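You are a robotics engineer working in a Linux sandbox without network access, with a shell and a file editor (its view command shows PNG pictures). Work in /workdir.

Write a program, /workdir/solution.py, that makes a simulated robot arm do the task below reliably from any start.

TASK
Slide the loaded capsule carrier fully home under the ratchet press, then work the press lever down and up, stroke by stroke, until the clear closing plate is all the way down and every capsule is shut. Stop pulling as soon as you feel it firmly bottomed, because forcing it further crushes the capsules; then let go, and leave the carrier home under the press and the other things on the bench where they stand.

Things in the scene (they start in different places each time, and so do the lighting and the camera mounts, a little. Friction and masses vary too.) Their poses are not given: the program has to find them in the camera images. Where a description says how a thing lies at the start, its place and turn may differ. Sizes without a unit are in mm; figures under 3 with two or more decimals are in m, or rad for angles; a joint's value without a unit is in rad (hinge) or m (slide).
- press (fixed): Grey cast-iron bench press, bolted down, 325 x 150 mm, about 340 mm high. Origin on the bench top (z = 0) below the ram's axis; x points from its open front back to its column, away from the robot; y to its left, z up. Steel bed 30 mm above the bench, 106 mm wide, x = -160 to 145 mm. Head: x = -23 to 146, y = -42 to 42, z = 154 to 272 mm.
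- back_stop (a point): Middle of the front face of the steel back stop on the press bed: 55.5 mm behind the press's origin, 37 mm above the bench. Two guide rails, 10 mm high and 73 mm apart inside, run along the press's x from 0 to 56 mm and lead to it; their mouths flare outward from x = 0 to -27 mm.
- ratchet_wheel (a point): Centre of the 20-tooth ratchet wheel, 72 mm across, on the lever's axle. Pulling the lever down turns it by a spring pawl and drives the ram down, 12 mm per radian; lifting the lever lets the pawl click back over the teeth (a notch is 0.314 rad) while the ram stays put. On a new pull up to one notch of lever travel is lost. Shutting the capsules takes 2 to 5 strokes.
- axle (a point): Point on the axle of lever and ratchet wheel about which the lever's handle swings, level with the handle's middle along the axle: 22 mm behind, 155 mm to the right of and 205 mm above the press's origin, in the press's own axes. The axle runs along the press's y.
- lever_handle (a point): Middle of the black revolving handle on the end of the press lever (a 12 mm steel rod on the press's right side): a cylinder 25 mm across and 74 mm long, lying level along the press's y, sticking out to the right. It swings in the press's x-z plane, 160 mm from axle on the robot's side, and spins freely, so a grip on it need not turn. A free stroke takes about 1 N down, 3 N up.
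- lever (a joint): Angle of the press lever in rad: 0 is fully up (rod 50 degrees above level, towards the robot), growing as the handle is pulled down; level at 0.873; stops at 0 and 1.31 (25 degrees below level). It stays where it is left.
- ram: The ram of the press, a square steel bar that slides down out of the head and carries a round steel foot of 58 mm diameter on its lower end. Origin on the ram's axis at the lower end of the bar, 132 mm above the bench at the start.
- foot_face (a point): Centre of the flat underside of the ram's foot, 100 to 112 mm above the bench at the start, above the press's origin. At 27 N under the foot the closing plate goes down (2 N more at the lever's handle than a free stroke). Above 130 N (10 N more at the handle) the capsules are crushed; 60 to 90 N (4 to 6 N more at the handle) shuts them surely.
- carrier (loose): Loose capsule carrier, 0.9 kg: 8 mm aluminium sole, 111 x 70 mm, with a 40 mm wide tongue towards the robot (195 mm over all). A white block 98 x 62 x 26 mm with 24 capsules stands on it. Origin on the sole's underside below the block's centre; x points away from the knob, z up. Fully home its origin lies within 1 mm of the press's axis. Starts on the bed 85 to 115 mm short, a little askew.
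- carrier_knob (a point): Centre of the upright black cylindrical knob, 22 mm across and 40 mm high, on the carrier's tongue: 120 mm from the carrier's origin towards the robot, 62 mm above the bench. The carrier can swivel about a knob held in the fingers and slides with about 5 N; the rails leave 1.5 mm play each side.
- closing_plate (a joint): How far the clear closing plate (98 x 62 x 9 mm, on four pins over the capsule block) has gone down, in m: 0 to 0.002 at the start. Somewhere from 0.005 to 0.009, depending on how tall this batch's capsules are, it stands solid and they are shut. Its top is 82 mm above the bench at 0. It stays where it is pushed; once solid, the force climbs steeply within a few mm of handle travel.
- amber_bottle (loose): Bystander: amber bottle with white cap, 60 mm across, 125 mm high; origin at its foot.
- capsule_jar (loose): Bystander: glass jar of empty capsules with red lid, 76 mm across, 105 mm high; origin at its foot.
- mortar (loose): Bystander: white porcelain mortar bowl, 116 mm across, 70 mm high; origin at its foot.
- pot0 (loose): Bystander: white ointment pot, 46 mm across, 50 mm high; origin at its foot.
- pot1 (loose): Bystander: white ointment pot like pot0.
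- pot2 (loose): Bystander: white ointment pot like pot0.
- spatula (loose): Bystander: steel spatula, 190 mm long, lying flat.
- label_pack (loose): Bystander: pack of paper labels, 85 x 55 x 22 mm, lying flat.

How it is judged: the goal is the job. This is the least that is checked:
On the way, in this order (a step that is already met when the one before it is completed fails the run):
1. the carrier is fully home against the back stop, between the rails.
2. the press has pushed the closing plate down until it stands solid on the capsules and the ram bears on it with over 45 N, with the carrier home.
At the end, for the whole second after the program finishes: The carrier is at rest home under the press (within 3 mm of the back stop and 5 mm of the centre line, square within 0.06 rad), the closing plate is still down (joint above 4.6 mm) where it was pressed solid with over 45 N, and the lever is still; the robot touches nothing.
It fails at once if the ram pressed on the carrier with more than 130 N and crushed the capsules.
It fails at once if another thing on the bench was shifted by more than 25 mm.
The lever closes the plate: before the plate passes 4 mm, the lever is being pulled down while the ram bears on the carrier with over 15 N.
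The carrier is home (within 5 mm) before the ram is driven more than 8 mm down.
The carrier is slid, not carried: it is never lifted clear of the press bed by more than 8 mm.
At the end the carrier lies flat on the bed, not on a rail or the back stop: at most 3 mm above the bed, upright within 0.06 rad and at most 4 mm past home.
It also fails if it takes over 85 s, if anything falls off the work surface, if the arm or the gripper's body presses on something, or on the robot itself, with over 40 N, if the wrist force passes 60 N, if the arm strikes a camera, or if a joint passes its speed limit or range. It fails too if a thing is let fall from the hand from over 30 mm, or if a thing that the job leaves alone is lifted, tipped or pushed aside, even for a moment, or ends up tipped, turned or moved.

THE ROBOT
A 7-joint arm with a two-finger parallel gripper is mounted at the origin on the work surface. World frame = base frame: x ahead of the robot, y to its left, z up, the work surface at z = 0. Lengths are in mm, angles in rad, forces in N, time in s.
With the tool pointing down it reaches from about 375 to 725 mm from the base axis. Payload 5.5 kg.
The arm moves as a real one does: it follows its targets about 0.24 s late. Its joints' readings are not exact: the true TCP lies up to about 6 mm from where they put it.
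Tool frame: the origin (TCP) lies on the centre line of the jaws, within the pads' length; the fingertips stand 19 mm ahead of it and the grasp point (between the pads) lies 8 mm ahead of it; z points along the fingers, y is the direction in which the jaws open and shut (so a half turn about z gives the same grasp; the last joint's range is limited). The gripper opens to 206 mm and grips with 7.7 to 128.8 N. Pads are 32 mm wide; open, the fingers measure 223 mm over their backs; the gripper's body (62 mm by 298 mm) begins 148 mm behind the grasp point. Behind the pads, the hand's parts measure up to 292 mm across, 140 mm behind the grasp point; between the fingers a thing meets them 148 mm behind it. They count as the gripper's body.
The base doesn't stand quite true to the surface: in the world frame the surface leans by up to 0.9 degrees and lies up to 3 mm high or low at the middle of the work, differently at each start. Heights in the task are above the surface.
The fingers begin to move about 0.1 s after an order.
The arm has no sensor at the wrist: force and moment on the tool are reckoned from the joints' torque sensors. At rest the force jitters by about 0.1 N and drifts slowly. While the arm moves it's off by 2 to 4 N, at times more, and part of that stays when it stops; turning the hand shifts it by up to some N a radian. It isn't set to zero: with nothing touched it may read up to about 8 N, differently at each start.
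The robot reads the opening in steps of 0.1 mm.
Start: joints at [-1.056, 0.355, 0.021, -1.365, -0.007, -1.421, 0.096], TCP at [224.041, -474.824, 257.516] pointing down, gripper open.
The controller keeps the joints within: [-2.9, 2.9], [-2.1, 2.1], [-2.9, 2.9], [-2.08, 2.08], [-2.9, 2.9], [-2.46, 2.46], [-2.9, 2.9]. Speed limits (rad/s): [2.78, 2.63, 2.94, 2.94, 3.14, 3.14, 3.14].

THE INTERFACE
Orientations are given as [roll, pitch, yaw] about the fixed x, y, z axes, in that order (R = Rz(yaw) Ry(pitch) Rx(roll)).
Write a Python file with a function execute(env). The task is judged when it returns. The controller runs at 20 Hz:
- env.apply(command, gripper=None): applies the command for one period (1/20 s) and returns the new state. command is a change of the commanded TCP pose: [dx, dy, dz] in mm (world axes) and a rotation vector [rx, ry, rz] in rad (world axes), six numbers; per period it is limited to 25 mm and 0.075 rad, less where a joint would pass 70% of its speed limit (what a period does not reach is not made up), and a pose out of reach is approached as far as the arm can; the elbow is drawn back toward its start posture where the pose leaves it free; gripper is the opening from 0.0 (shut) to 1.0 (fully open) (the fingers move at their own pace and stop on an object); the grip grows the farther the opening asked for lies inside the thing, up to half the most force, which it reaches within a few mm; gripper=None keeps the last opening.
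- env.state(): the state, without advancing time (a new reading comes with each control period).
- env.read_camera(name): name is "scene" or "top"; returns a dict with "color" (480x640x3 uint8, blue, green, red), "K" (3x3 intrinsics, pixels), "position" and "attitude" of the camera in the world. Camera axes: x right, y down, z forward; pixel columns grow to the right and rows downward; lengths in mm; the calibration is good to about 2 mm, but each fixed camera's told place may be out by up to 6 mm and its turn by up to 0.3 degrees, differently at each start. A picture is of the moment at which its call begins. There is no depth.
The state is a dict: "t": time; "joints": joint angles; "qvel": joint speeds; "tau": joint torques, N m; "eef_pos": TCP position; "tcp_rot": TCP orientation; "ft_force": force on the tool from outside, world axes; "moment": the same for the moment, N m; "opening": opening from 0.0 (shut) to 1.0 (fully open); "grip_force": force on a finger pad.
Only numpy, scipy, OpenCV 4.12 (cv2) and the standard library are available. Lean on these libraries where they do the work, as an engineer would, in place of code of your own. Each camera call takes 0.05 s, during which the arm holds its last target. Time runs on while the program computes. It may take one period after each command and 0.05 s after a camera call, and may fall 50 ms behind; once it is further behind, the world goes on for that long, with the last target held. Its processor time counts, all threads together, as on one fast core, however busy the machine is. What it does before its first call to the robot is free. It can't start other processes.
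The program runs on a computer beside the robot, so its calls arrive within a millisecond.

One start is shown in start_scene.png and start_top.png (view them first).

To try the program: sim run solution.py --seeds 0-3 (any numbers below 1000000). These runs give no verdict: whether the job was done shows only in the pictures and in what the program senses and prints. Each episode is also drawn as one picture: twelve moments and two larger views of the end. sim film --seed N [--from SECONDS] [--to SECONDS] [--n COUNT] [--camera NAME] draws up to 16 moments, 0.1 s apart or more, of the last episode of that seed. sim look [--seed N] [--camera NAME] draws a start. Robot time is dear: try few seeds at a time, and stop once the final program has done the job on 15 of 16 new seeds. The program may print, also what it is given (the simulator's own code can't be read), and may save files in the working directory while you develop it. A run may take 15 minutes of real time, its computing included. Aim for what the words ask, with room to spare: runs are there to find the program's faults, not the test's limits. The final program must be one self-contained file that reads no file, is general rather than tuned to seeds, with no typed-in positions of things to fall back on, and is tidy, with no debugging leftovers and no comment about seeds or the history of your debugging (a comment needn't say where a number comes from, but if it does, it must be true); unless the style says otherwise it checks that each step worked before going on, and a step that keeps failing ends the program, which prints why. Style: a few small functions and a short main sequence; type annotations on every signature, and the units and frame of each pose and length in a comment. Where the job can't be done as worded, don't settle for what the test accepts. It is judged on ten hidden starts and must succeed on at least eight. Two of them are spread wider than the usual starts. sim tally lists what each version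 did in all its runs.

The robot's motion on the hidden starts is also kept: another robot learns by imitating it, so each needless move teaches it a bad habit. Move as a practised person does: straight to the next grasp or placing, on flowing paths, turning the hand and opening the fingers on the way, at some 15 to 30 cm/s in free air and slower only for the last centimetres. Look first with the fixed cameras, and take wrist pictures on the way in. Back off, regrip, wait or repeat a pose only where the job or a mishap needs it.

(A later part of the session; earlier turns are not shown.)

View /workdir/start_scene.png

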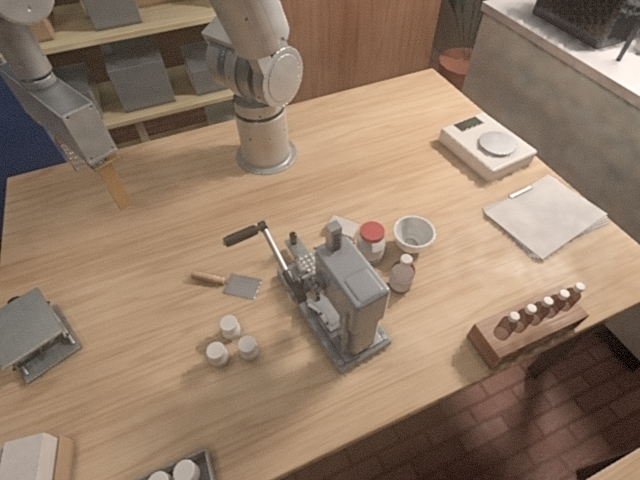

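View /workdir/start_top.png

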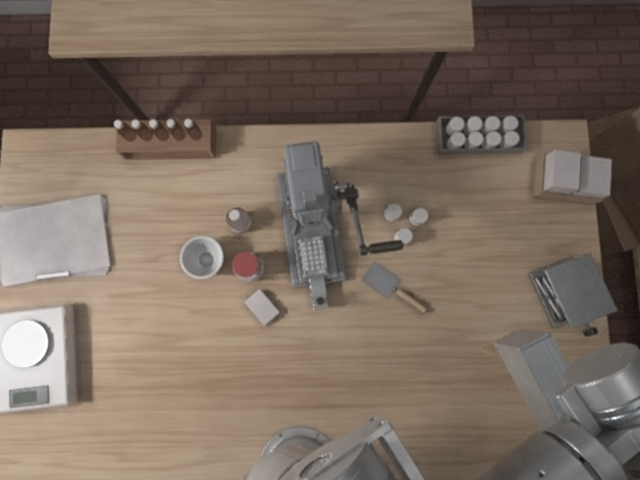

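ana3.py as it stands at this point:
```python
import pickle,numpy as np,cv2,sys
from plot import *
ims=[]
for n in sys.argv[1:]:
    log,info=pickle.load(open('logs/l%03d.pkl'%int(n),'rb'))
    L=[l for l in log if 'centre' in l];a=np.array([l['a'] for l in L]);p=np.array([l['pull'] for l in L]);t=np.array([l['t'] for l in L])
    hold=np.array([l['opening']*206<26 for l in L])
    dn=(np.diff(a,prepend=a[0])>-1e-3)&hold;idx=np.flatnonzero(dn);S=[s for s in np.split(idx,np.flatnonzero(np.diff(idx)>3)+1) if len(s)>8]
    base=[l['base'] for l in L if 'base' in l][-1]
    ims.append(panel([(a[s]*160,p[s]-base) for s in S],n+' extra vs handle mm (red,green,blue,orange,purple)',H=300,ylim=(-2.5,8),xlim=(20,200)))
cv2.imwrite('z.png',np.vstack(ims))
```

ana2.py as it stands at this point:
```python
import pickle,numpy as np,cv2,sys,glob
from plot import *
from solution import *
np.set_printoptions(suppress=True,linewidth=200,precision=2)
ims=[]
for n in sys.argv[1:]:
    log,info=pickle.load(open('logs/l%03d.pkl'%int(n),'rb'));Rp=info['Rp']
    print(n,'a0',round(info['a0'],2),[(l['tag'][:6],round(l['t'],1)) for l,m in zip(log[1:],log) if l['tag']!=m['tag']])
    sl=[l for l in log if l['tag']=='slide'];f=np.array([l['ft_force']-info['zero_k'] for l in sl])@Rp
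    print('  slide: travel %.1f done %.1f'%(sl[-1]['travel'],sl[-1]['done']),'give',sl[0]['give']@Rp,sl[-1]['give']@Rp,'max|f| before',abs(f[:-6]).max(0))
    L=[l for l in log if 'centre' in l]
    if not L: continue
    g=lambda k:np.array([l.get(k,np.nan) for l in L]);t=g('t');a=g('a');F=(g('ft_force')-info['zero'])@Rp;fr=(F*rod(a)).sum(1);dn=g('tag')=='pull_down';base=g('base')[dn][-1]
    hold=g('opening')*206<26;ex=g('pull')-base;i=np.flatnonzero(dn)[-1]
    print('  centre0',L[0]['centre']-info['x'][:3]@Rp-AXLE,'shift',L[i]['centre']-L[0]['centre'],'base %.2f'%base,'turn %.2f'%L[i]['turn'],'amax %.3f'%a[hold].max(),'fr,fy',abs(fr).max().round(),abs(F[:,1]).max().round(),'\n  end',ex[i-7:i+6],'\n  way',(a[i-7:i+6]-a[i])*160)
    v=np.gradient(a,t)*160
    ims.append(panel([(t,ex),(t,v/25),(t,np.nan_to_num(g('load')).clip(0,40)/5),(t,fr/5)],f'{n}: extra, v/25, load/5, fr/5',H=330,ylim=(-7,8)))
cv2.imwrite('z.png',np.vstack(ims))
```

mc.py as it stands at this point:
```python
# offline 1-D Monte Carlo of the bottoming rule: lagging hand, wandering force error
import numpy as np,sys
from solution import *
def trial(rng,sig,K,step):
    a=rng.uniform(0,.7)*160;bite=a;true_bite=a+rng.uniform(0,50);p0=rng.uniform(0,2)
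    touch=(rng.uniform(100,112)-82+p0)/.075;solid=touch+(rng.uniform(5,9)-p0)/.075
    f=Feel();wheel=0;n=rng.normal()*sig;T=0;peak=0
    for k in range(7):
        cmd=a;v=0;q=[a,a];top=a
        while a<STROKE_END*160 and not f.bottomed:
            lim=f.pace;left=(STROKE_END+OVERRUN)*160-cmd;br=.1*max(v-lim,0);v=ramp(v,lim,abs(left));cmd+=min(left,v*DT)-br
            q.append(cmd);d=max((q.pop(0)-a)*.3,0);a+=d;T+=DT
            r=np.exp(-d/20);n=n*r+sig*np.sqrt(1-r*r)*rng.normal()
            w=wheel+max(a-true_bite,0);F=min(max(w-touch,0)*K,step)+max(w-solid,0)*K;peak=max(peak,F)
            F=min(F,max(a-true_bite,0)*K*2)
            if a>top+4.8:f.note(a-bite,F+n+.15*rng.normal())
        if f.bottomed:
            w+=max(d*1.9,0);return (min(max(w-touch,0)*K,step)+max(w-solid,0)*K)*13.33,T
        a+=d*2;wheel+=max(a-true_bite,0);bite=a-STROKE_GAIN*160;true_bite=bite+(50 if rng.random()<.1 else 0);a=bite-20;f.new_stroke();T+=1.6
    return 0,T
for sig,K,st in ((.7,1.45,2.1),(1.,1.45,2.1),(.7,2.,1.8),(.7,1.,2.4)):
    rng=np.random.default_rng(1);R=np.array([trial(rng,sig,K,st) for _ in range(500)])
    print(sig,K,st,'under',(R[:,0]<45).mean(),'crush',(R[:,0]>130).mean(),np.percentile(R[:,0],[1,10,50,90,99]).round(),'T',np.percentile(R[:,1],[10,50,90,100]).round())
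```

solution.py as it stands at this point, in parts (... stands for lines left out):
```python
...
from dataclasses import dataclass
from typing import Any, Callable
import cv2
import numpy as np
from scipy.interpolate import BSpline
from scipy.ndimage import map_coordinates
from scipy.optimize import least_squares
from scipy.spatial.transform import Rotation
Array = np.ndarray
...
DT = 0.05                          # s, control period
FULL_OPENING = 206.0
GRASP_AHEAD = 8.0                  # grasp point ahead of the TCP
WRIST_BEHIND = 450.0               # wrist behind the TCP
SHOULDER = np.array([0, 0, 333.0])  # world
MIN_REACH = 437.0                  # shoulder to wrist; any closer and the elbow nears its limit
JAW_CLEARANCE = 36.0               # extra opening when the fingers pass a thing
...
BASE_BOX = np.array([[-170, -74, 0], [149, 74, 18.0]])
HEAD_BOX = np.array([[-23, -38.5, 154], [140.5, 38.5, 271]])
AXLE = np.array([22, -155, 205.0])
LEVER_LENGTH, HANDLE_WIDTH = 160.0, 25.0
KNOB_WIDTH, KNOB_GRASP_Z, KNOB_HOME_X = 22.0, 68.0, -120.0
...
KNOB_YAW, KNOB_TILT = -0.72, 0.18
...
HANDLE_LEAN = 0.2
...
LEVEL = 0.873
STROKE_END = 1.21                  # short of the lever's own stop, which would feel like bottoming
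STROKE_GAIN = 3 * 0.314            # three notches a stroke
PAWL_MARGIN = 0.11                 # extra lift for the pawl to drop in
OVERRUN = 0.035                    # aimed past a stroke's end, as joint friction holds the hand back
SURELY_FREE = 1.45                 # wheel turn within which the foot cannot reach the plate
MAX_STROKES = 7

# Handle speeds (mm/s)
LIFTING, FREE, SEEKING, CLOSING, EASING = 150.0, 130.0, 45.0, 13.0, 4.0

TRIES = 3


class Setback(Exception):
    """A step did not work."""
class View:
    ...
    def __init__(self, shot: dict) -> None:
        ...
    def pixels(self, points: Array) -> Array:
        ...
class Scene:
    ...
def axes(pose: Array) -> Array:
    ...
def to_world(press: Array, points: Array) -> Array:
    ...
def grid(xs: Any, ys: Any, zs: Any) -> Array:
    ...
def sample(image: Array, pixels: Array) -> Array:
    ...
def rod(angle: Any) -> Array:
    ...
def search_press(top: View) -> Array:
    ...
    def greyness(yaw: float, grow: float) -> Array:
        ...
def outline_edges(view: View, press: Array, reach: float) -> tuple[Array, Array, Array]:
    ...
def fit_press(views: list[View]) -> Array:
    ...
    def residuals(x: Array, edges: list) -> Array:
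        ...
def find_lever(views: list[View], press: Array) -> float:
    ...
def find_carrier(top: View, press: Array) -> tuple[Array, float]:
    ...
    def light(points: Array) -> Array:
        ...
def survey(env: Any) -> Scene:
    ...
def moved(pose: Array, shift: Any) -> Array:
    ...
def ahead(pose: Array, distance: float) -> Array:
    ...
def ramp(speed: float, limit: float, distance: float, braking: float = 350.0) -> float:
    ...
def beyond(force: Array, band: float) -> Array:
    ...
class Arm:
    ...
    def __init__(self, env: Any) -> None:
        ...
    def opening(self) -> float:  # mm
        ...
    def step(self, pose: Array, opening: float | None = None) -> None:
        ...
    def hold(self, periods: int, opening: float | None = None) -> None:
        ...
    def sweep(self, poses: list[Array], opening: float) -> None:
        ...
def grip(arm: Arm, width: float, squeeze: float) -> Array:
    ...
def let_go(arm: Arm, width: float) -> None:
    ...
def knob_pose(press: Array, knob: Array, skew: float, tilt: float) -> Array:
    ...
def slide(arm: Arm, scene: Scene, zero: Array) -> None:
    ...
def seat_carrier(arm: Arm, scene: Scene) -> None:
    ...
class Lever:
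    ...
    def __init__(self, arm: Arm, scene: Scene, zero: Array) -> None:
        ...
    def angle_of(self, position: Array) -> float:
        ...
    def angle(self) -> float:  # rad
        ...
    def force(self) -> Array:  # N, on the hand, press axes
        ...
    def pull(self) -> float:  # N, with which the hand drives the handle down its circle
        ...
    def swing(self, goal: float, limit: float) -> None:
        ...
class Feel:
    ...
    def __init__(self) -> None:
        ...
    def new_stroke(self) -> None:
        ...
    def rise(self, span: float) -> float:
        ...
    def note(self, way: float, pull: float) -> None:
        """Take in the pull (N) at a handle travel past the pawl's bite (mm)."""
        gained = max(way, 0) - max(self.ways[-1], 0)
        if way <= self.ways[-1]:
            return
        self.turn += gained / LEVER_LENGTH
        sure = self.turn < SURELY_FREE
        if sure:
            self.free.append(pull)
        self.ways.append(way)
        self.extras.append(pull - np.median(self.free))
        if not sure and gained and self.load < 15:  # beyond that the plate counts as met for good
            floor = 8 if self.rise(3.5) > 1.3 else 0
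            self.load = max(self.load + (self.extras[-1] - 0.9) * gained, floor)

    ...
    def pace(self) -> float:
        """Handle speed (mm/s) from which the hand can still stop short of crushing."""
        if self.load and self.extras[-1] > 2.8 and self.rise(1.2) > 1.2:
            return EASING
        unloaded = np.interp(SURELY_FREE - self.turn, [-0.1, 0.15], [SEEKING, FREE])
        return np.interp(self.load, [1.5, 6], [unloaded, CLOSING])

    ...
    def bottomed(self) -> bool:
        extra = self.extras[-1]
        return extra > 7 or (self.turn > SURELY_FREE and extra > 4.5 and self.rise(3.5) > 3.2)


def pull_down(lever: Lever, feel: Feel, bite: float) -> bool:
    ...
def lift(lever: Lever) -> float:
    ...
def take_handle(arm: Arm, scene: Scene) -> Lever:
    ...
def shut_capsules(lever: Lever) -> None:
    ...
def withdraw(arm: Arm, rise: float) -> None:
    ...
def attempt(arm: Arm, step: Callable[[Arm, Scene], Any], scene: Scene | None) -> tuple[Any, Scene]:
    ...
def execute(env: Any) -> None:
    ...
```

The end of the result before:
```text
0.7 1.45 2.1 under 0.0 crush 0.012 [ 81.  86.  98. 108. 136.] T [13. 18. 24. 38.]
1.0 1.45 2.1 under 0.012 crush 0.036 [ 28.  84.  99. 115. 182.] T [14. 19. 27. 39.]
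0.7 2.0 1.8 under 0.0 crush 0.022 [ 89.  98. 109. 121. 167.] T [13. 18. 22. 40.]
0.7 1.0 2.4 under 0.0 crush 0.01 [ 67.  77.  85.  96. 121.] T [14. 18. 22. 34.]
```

```bash
cd /workdir; cat > mc2.py <<'E'
import re,sys,numpy as np
from multiprocessing import Pool
src=open('solution.py').read();mc=open('mc.py').read().replace('from solution import *','');mc=mc[:mc.index('for sig,K,st in')]
mc=mc.replace("w+=max(d*1.9,0);return","w+=max(d*1.9,0);why.append((d/DT,solid-touch,f.load));return")
def run(ch):
    s=src
    for a,b in ch: assert a in s,a; s=s.replace(a,b)
    g={'why':[],'__name__':'__main__'};exec(s,g);exec(mc,g);o=str([b for a,b in ch])+'\n'
    for sig,K,st in ((.7,1.45,2.1),(1.,1.45,2.1)):
        g['why'].clear();rng=np.random.default_rng(1);R=np.array([g['trial'](rng,sig,K,st) for _ in range(700)])
        o+=f"   {sig} under {(R[:,0]<45).mean():.3f} crush {(R[:,0]>130).mean():.3f} {np.percentile(R[:,0],[1,10,50,90,99]).round()} T {np.percentile(R[:,1],[10,50,90,100]).round()}\n"
        if sig==.7:o+='      '+str(np.array(g['why'])[R[R[:,0]>0,0]>130].round().tolist()[:8])+'\n'
    return o
sp="45.0, 13.0, 4.0"
C=[[],[(sp,"40.0, 11.0, 3.0")],
[(sp,"40.0, 11.0, 3.0"),("> 3.2)","> 2.9)"),("extra > 4.5","extra > 4.2"),("> 2.8 and self.rise(1.2) > 1.2","> 2.3 and self.rise(1.2) > 0.9")],
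[(sp,"40.0, 11.0, 3.0"),("> 3.2)","> 2.9)"),("extra > 4.5","extra > 4.2"),("> 2.8 and self.rise(1.2) > 1.2","> 2.3 and self.rise(1.2) > 0.9"),("- 0.9) * gained","- 0.7) * gained"),("> 1.3 else","> 1.15 else")],
[(sp,"40.0, 11.0, 3.0"),("> 3.2)","> 2.9)"),("extra > 4.5","extra > 4.2"),("> 2.8 and self.rise(1.2) > 1.2","> 2.3 and self.rise(1.2) > 0.9"),("floor = 8","floor = 12"),("load < 15","load < 22")],
[(sp,"35.0, 11.0, 3.0"),("> 3.2)","> 3.0)"),("extra > 4.5","extra > 4.2"),("self.load and self.extras[-1] > 2.8 and self.rise(1.2) > 1.2","self.load and self.extras[-1] > 2.0 and self.rise(1.2) > 0.9"),("floor = 8","floor = 12"),("load < 15","load < 22"),("- 0.9) * gained","- 0.8) * gained")],
]
if __name__=='__main__':
    for o in Pool(4).map(run,C):print(o)
E
time python3 mc2.py
```

```text
[]
   0.7 under 0.000 crush 0.016 [ 78.  86.  97. 108. 161.] T [13. 18. 23. 38.]
      [[13.0, 84.0, 15.0], [43.0, 60.0, 21.0], [13.0, 110.0, 15.0], [13.0, 50.0, 16.0], [37.0, 57.0, 16.0], [45.0, 88.0, 27.0], [13.0, 45.0, 15.0], [45.0, 68.0, 15.0]]
   1.0 under 0.011 crush 0.033 [ 28.  84.  98. 113. 169.] T [14. 19. 26. 39.]

['40.0, 11.0, 3.0']
   0.7 under 0.001 crush 0.007 [ 72.  78.  89. 100. 124.] T [15. 20. 26. 42.]
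      [[11.0, 111.0, 15.0], [11.0, 87.0, 15.0], [11.0, 61.0, 15.0], [40.0, 52.0, 18.0], [11.0, 91.0, 16.0]]
   1.0 under 0.016 crush 0.023 [ 28.  77.  90. 105. 157.] T [15. 21. 30. 45.]

['40.0, 11.0, 3.0', '> 2.9)', 'extra > 4.2', '> 2.3 and self.rise(1.2) > 0.9']
   0.7 under 0.006 crush 0.007 [ 59.  73.  83.  94. 117.] T [15. 20. 25. 43.]
      [[11.0, 97.0, 15.0], [11.0, 45.0, 15.0], [40.0, 86.0, 9.0], [40.0, 86.0, 17.0], [11.0, 89.0, 15.0]]
   1.0 under 0.030 crush 0.014 [ 28.  71.  84.  99. 145.] T [15. 21. 30. 47.]

['40.0, 11.0, 3.0', '> 2.9)', 'extra > 4.2', '> 2.3 and self.rise(1.2) > 0.9', '- 0.7) * gained', '> 1.15 else']
   0.7 under 0.000 crush 0.010 [ 67.  74.  85.  94. 130.] T [15. 20. 28. 41.]
      [[11.0, 63.0, 15.0], [11.0, 102.0, 15.0], [11.0, 69.0, 15.0], [11.0, 79.0, 16.0], [11.0, 84.0, 15.0], [11.0, 71.0, 16.0], [11.0, 67.0, 18.0]]
   1.0 under 0.041 crush 0.013 [ 28.  71.  84.  97. 135.] T [15. 22. 33. 47.]

['40.0, 11.0, 3.0', '> 2.9)', 'extra > 4.2', '> 2.3 and self.rise(1.2) > 0.9', 'floor = 12', 'load < 22']
   0.7 under 0.006 crush 0.007 [ 54.  74.  84.  94. 107.] T [14. 19. 26. 37.]
      [[39.0, 105.0, 12.0], [11.0, 50.0, 22.0], [11.0, 75.0, 22.0], [40.0, 86.0, 12.0], [11.0, 89.0, 22.0]]
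   1.0 under 0.049 crush 0.016 [ 28.  70.  84.  97. 148.] T [15. 21. 30. 44.]

['35.0, 11.0, 3.0', '> 3.0)', 'extra > 4.2', 'self.load and self.extras[-1] > 2.0 and self.rise(1.2) > 0.9', 'floor = 12', 'load < 22', '- 0.8) * gained']
   0.7 under 0.000 crush 0.004 [ 67.  74.  83.  93. 120.] T [15. 21. 27. 39.]
      [[24.0, 69.0, 17.0], [11.0, 90.0, 22.0], [35.0, 100.0, 28.0]]
   1.0 under 0.047 crush 0.009 [ 28.  71.  84.  96. 120.] T [15. 22. 31. 45.]


real	0m45.917s
user	2m15.064s
sys	0m0.346s
```

```bash
cd /workdir; cat > mc.py <<'E'
from solution import *
def trial(rng,sig,K,step):
    a=rng.uniform(0,.7)*160;bite=a;tb=a+rng.uniform(0,50);p0=rng.uniform(0,2)
    touch=(rng.uniform(100,112)-82+p0)/.075;solid=touch+(rng.uniform(5,9)-p0)/.075
    f=Feel();wheel=0;n=rng.normal()*sig;T=0;k2=3.
    ram=lambda w:min(max(w-touch,0)*K,step)+max(w-solid,0)*K
    for k in range(7):
        cmd=a;v=0;q=[a,a];top=a;held=ram(wheel)
        W=lambda a:wheel+max(a-tb-held/k2,0)
        while a<STROKE_END*160 and not f.bottomed:
            lim=f.pace;left=(STROKE_END+OVERRUN)*160-cmd;br=.1*max(v-lim,0);v=ramp(v,lim,abs(left));cmd+=min(left,v*DT)-br
            q.append(cmd);d=max((q.pop(0)-a)*.3,0);a+=d;T+=DT
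            r=np.exp(-d/20);n=n*r+sig*np.sqrt(1-r*r)*rng.normal()
            if a>top+4.8:f.note(a-bite,min(ram(W(a)),max(a-tb,0)*k2)+n+.15*rng.normal())
        if f.bottomed:
            why.append((d/DT,solid-touch,f.load,held,a));return ram(W(a+1.9*d))*13.33,T
        a+=d*3;wheel=W(a);bite=a-STROKE_GAIN*160;tb=bite+(50 if rng.random()<.05 else 0);a=bite-20;f.new_stroke();T+=1.6
    return 0,T
for sig,K,st in []:pass
E
python3 - <<'E'
s=open('mc2.py').read()
i=s.index('C=[[]');j=s.index("if __name__")
s=s[:i]+'''B=[(sp,"40.0, 11.0, 3.0"),("> 3.2)","> 3.0)"),("extra > 4.5","extra > 4.3"),("> 2.8 and self.rise(1.2) > 1.2","> 2.2 and self.rise(1.2) > 0.9")]
fl="floor = 8 if self.rise(3.5) > 1.3 else 0"
C=[B+[(fl,"floor = max(30 * (self.rise(3.5) - 1.0), 0)"),("load < 15","load < 22")],
B+[(fl,"floor = max(30 * (self.rise(3.5) - 1.0), 0)"),("load < 15","load < 22"),("- 0.9) * gained","- 0.7) * gained")],
B+[(fl,"floor = max(25 * (self.rise(2.5) - 0.85), 0)"),("load < 15","load < 22"),("- 0.9) * gained","- 0.8) * gained"),("rise(3.5) > 3.0","rise(2.8) > 3.0")],
B+[(fl,"floor = max(25 * (self.rise(2.5) - 0.85), 0)"),("load < 15","load < 22"),("- 0.9) * gained","- 0.8) * gained"),("rise(3.5) > 3.0","rise(2.8) > 3.15")],
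]
'''+s[j:].replace('range(700)','range(1500)')
s=s.replace('range(700)','range(1500)')
open('mc2.py','w').write(s)
E
python3 mc2.py
```

```text
['40.0, 11.0, 3.0', '> 3.0)', 'extra > 4.3', '> 2.2 and self.rise(1.2) > 0.9', 'floor = max(30 * (self.rise(3.5) - 1.0), 0)', 'load < 22']
   0.7 under 0.005 crush 0.000 [ 61.  73.  83.  94. 101.] T [15. 19. 24. 42.]
      []
   1.0 under 0.030 crush 0.003 [ 28.  72.  84.  97. 113.] T [15. 21. 30. 50.]

['40.0, 11.0, 3.0', '> 3.0)', 'extra > 4.3', '> 2.2 and self.rise(1.2) > 0.9', 'floor = max(30 * (self.rise(3.5) - 1.0), 0)', 'load < 22', '- 0.7) * gained']
   0.7 under 0.005 crush 0.000 [ 64.  74.  83.  94. 100.] T [15. 20. 27. 39.]
      []
   1.0 under 0.038 crush 0.001 [ 28.  71.  84.  96. 108.] T [15. 22. 31. 44.]

['40.0, 11.0, 3.0', '> 3.0)', 'extra > 4.3', '> 2.2 and self.rise(1.2) > 0.9', 'floor = max(25 * (self.rise(2.5) - 0.85), 0)', 'load < 22', '- 0.8) * gained', 'rise(2.8) > 3.0']
   0.7 under 0.001 crush 0.001 [ 64.  74.  83.  93. 103.] T [15. 20. 25. 40.]
      [[40.0, 41.0, 35.0, 0.0, 192.0], [40.0, 80.0, 87.0, 0.0, 132.0]]
   1.0 under 0.022 crush 0.001 [ 28.  72.  84.  96. 109.] T [15. 21. 31. 45.]

['40.0, 11.0, 3.0', '> 3.0)', 'extra > 4.3', '> 2.2 and self.rise(1.2) > 0.9', 'floor = max(25 * (self.rise(2.5) - 0.85), 0)', 'load < 22', '- 0.8) * gained', 'rise(2.8) > 3.15']
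   0.7 under 0.000 crush 0.000 [ 69.  75.  82.  93. 102.] T [15. 20. 25. 37.]
      []
   1.0 under 0.023 crush 0.002 [ 28.  71.  83.  96. 110.] T [15. 22. 31. 46.]
```

```bash
cd /workdir; python3 - <<'E'
s=open('solution.py').read()
for a,b in [("45.0, 13.0, 4.0","40.0, 11.0, 3.0"),("rise(3.5) > 3.2","rise(2.8) > 3.15"),("extra > 4.5","extra > 4.3"),("> 2.8 and self.rise(1.2) > 1.2","> 2.2 and self.rise(1.2) > 0.9"),
("""            floor = 8 if self.rise(3.5) > 1.3 else 0
            self.load = max(self.load + (self.extras[-1] - 0.9) * gained, floor)""","""            by_level = self.load + (self.extras[-1] - 0.8) * gained
            self.load = max(by_level, 25 * (self.rise(2.5) - 0.85), 0)"""),("load < 15","load < 22")]:
    assert a in s,a; s=s.replace(a,b)
open('solution.py','w').write(s)
E
cat solution.py wrap.txt > dev.py; sim run dev.py --seeds 1,2,8,11 | grep -v drawn; python3 ana3.py 5 6 7 8; cp z.png z3.png;  python3 ana2.py 5 6 7 8
```

View /workdir/z.png

View /workdir/z3.png

```text
seed 1: ran (29.14 s, 0.14 s of it while the program computed)
  peaks (forces smoothed over 0.04 s; joint_speed as a share of its limit): {'wrist_N': 21.49, 'joint_speed': 0.27}
  printed:
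    Done: the carrier is home and the plate bottomed.
    log 5
seed 2: ran (29.19 s, 0.14 s of it while the program computed)
  peaks (forces smoothed over 0.04 s; joint_speed as a share of its limit): {'wrist_N': 24.51, 'joint_speed': 0.25}
  printed:
    Done: the carrier is home and the plate bottomed.
    log 6
seed 8: ran (32.04 s, 0.14 s of it while the program computed)
  peaks (forces smoothed over 0.04 s; joint_speed as a share of its limit): {'wrist_N': 20.57, 'joint_speed': 0.27}
  printed:
    Done: the carrier is home and the plate bottomed.
    log 8
seed 11: ran (32.76 s, 0.16 s of it while the program computed)
  peaks (forces smoothed over 0.04 s; joint_speed as a share of its limit): {'wrist_N': 20.67, 'joint_speed': 0.27}
  printed:
    Done: the carrier is home and the plate bottomed.
    log 7
4 run
5 a0 0.43 [('grip', 3.2), ('slide', 4.5), ('let_go', 6.7), ('take_h', 6.9), ('grip', 9.4), ('pull_d', 11.0), ('shut_c', 12.5), ('pull_d', 14.0), ('shut_c', 16.2), ('pull_d', 17.8), ('withdr', 26.7), ('', 27.5)]
  slide: travel 107.0 done 107.2 give [-3.95 -4.57  0.01] [-3.95 -4.58 -0.79] max|f| before [4.17 2.02 4.27]
  centre0 [-1.66 -0.36 -0.06] shift [-0.97  0.   -2.32] base 1.04 turn 2.64 amax 1.224 fr,fy 17.0 21.0 
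  end [ 0.97  1.08  1.8   2.74  3.04  3.19  4.01  4.41  5.    4.34 -1.43 -1.22 -1.34] 
  way [-3.26 -2.71 -2.17 -1.63 -1.1  -0.61 -0.25  0.    0.14  0.19  0.26  0.3   0.31]
6 a0 0.64 [('grip', 3.3), ('slide', 4.6), ('let_go', 7.0), ('take_h', 7.2), ('grip', 9.6), ('pull_d', 11.2), ('shut_c', 12.5), ('pull_d', 14.0), ('shut_c', 15.8), ('pull_d', 17.3), ('withdr', 26.7), ('', 27.5)]
  slide: travel 97.0 done 99.1 give [-3.61 -3.74  0.09] [-3.61 -3.66  0.96] max|f| before [3.9  2.98 8.92]
  centre0 [-2.25 -0.31 -0.6 ] shift [-1.62  0.   -6.28] base 2.19 turn 2.26 amax 1.230 fr,fy 16.0 19.0 
  end [ 1.3   1.88  2.56  3.15  3.47  4.42  4.75  5.32  5.41  5.56 -0.57 -0.53 -0.9 ] 
  way [-3.22 -2.68 -2.14 -1.62 -1.09 -0.6  -0.24  0.    0.13  0.19  0.2   0.19  0.18]
7 a0 0.04 [('grip', 3.5), ('slide', 5.1), ('let_go', 7.9), ('take_h', 8.1), ('grip', 10.7), ('pull_d', 12.3), ('shut_c', 14.2), ('pull_d', 15.8), ('shut_c', 19.2), ('pull_d', 20.8), ('withdr', 30.3), ('', 31.1)]
  slide: travel 110.0 done 114.8 give [0.83 0.88 0.  ] [0.83 0.74 1.18] max|f| before [ 5.17  3.63 12.38]
  centre0 [ 1.89 -0.29  0.61] shift [-0.08  0.   -0.32] base 0.95 turn 2.66 amax 1.223 fr,fy 20.0 17.0 
  end [4.65 5.24 5.7  6.07 6.25 6.23 5.59 7.16 6.49 6.39 0.8  0.68 0.19] 
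  way [-1.62 -1.13 -0.76 -0.54 -0.39 -0.27 -0.14  0.    0.14  0.18  0.22  0.27  0.26]
8 a0 0.68 [('grip', 3.3), ('slide', 4.9), ('let_go', 7.1), ('take_h', 7.3), ('grip', 9.7), ('pull_d', 11.3), ('shut_c', 12.5), ('pull_d', 14.1), ('shut_c', 15.9), ('pull_d', 17.5), ('withdr', 29.6), ('', 30.4)]
  slide: travel 90.0 done 91.5 give [-0.79 -0.91 -0.  ] [-0.79 -0.92  0.14] max|f| before [4.22 2.36 9.44]
  centre0 [-2.88 -0.34 -0.55] shift [-1.22  0.   -5.92] base 0.94 turn 2.17 amax 1.220 fr,fy 15.0 19.0 
  end [ 4.14  4.53  4.65  5.05  4.97  4.68  5.2   5.74  5.81  5.9  -0.68 -0.75 -0.97] 
  way [-1.29 -0.92 -0.69 -0.54 -0.42 -0.29 -0.14  0.    0.13  0.19  0.21  0.21  0.21]
```

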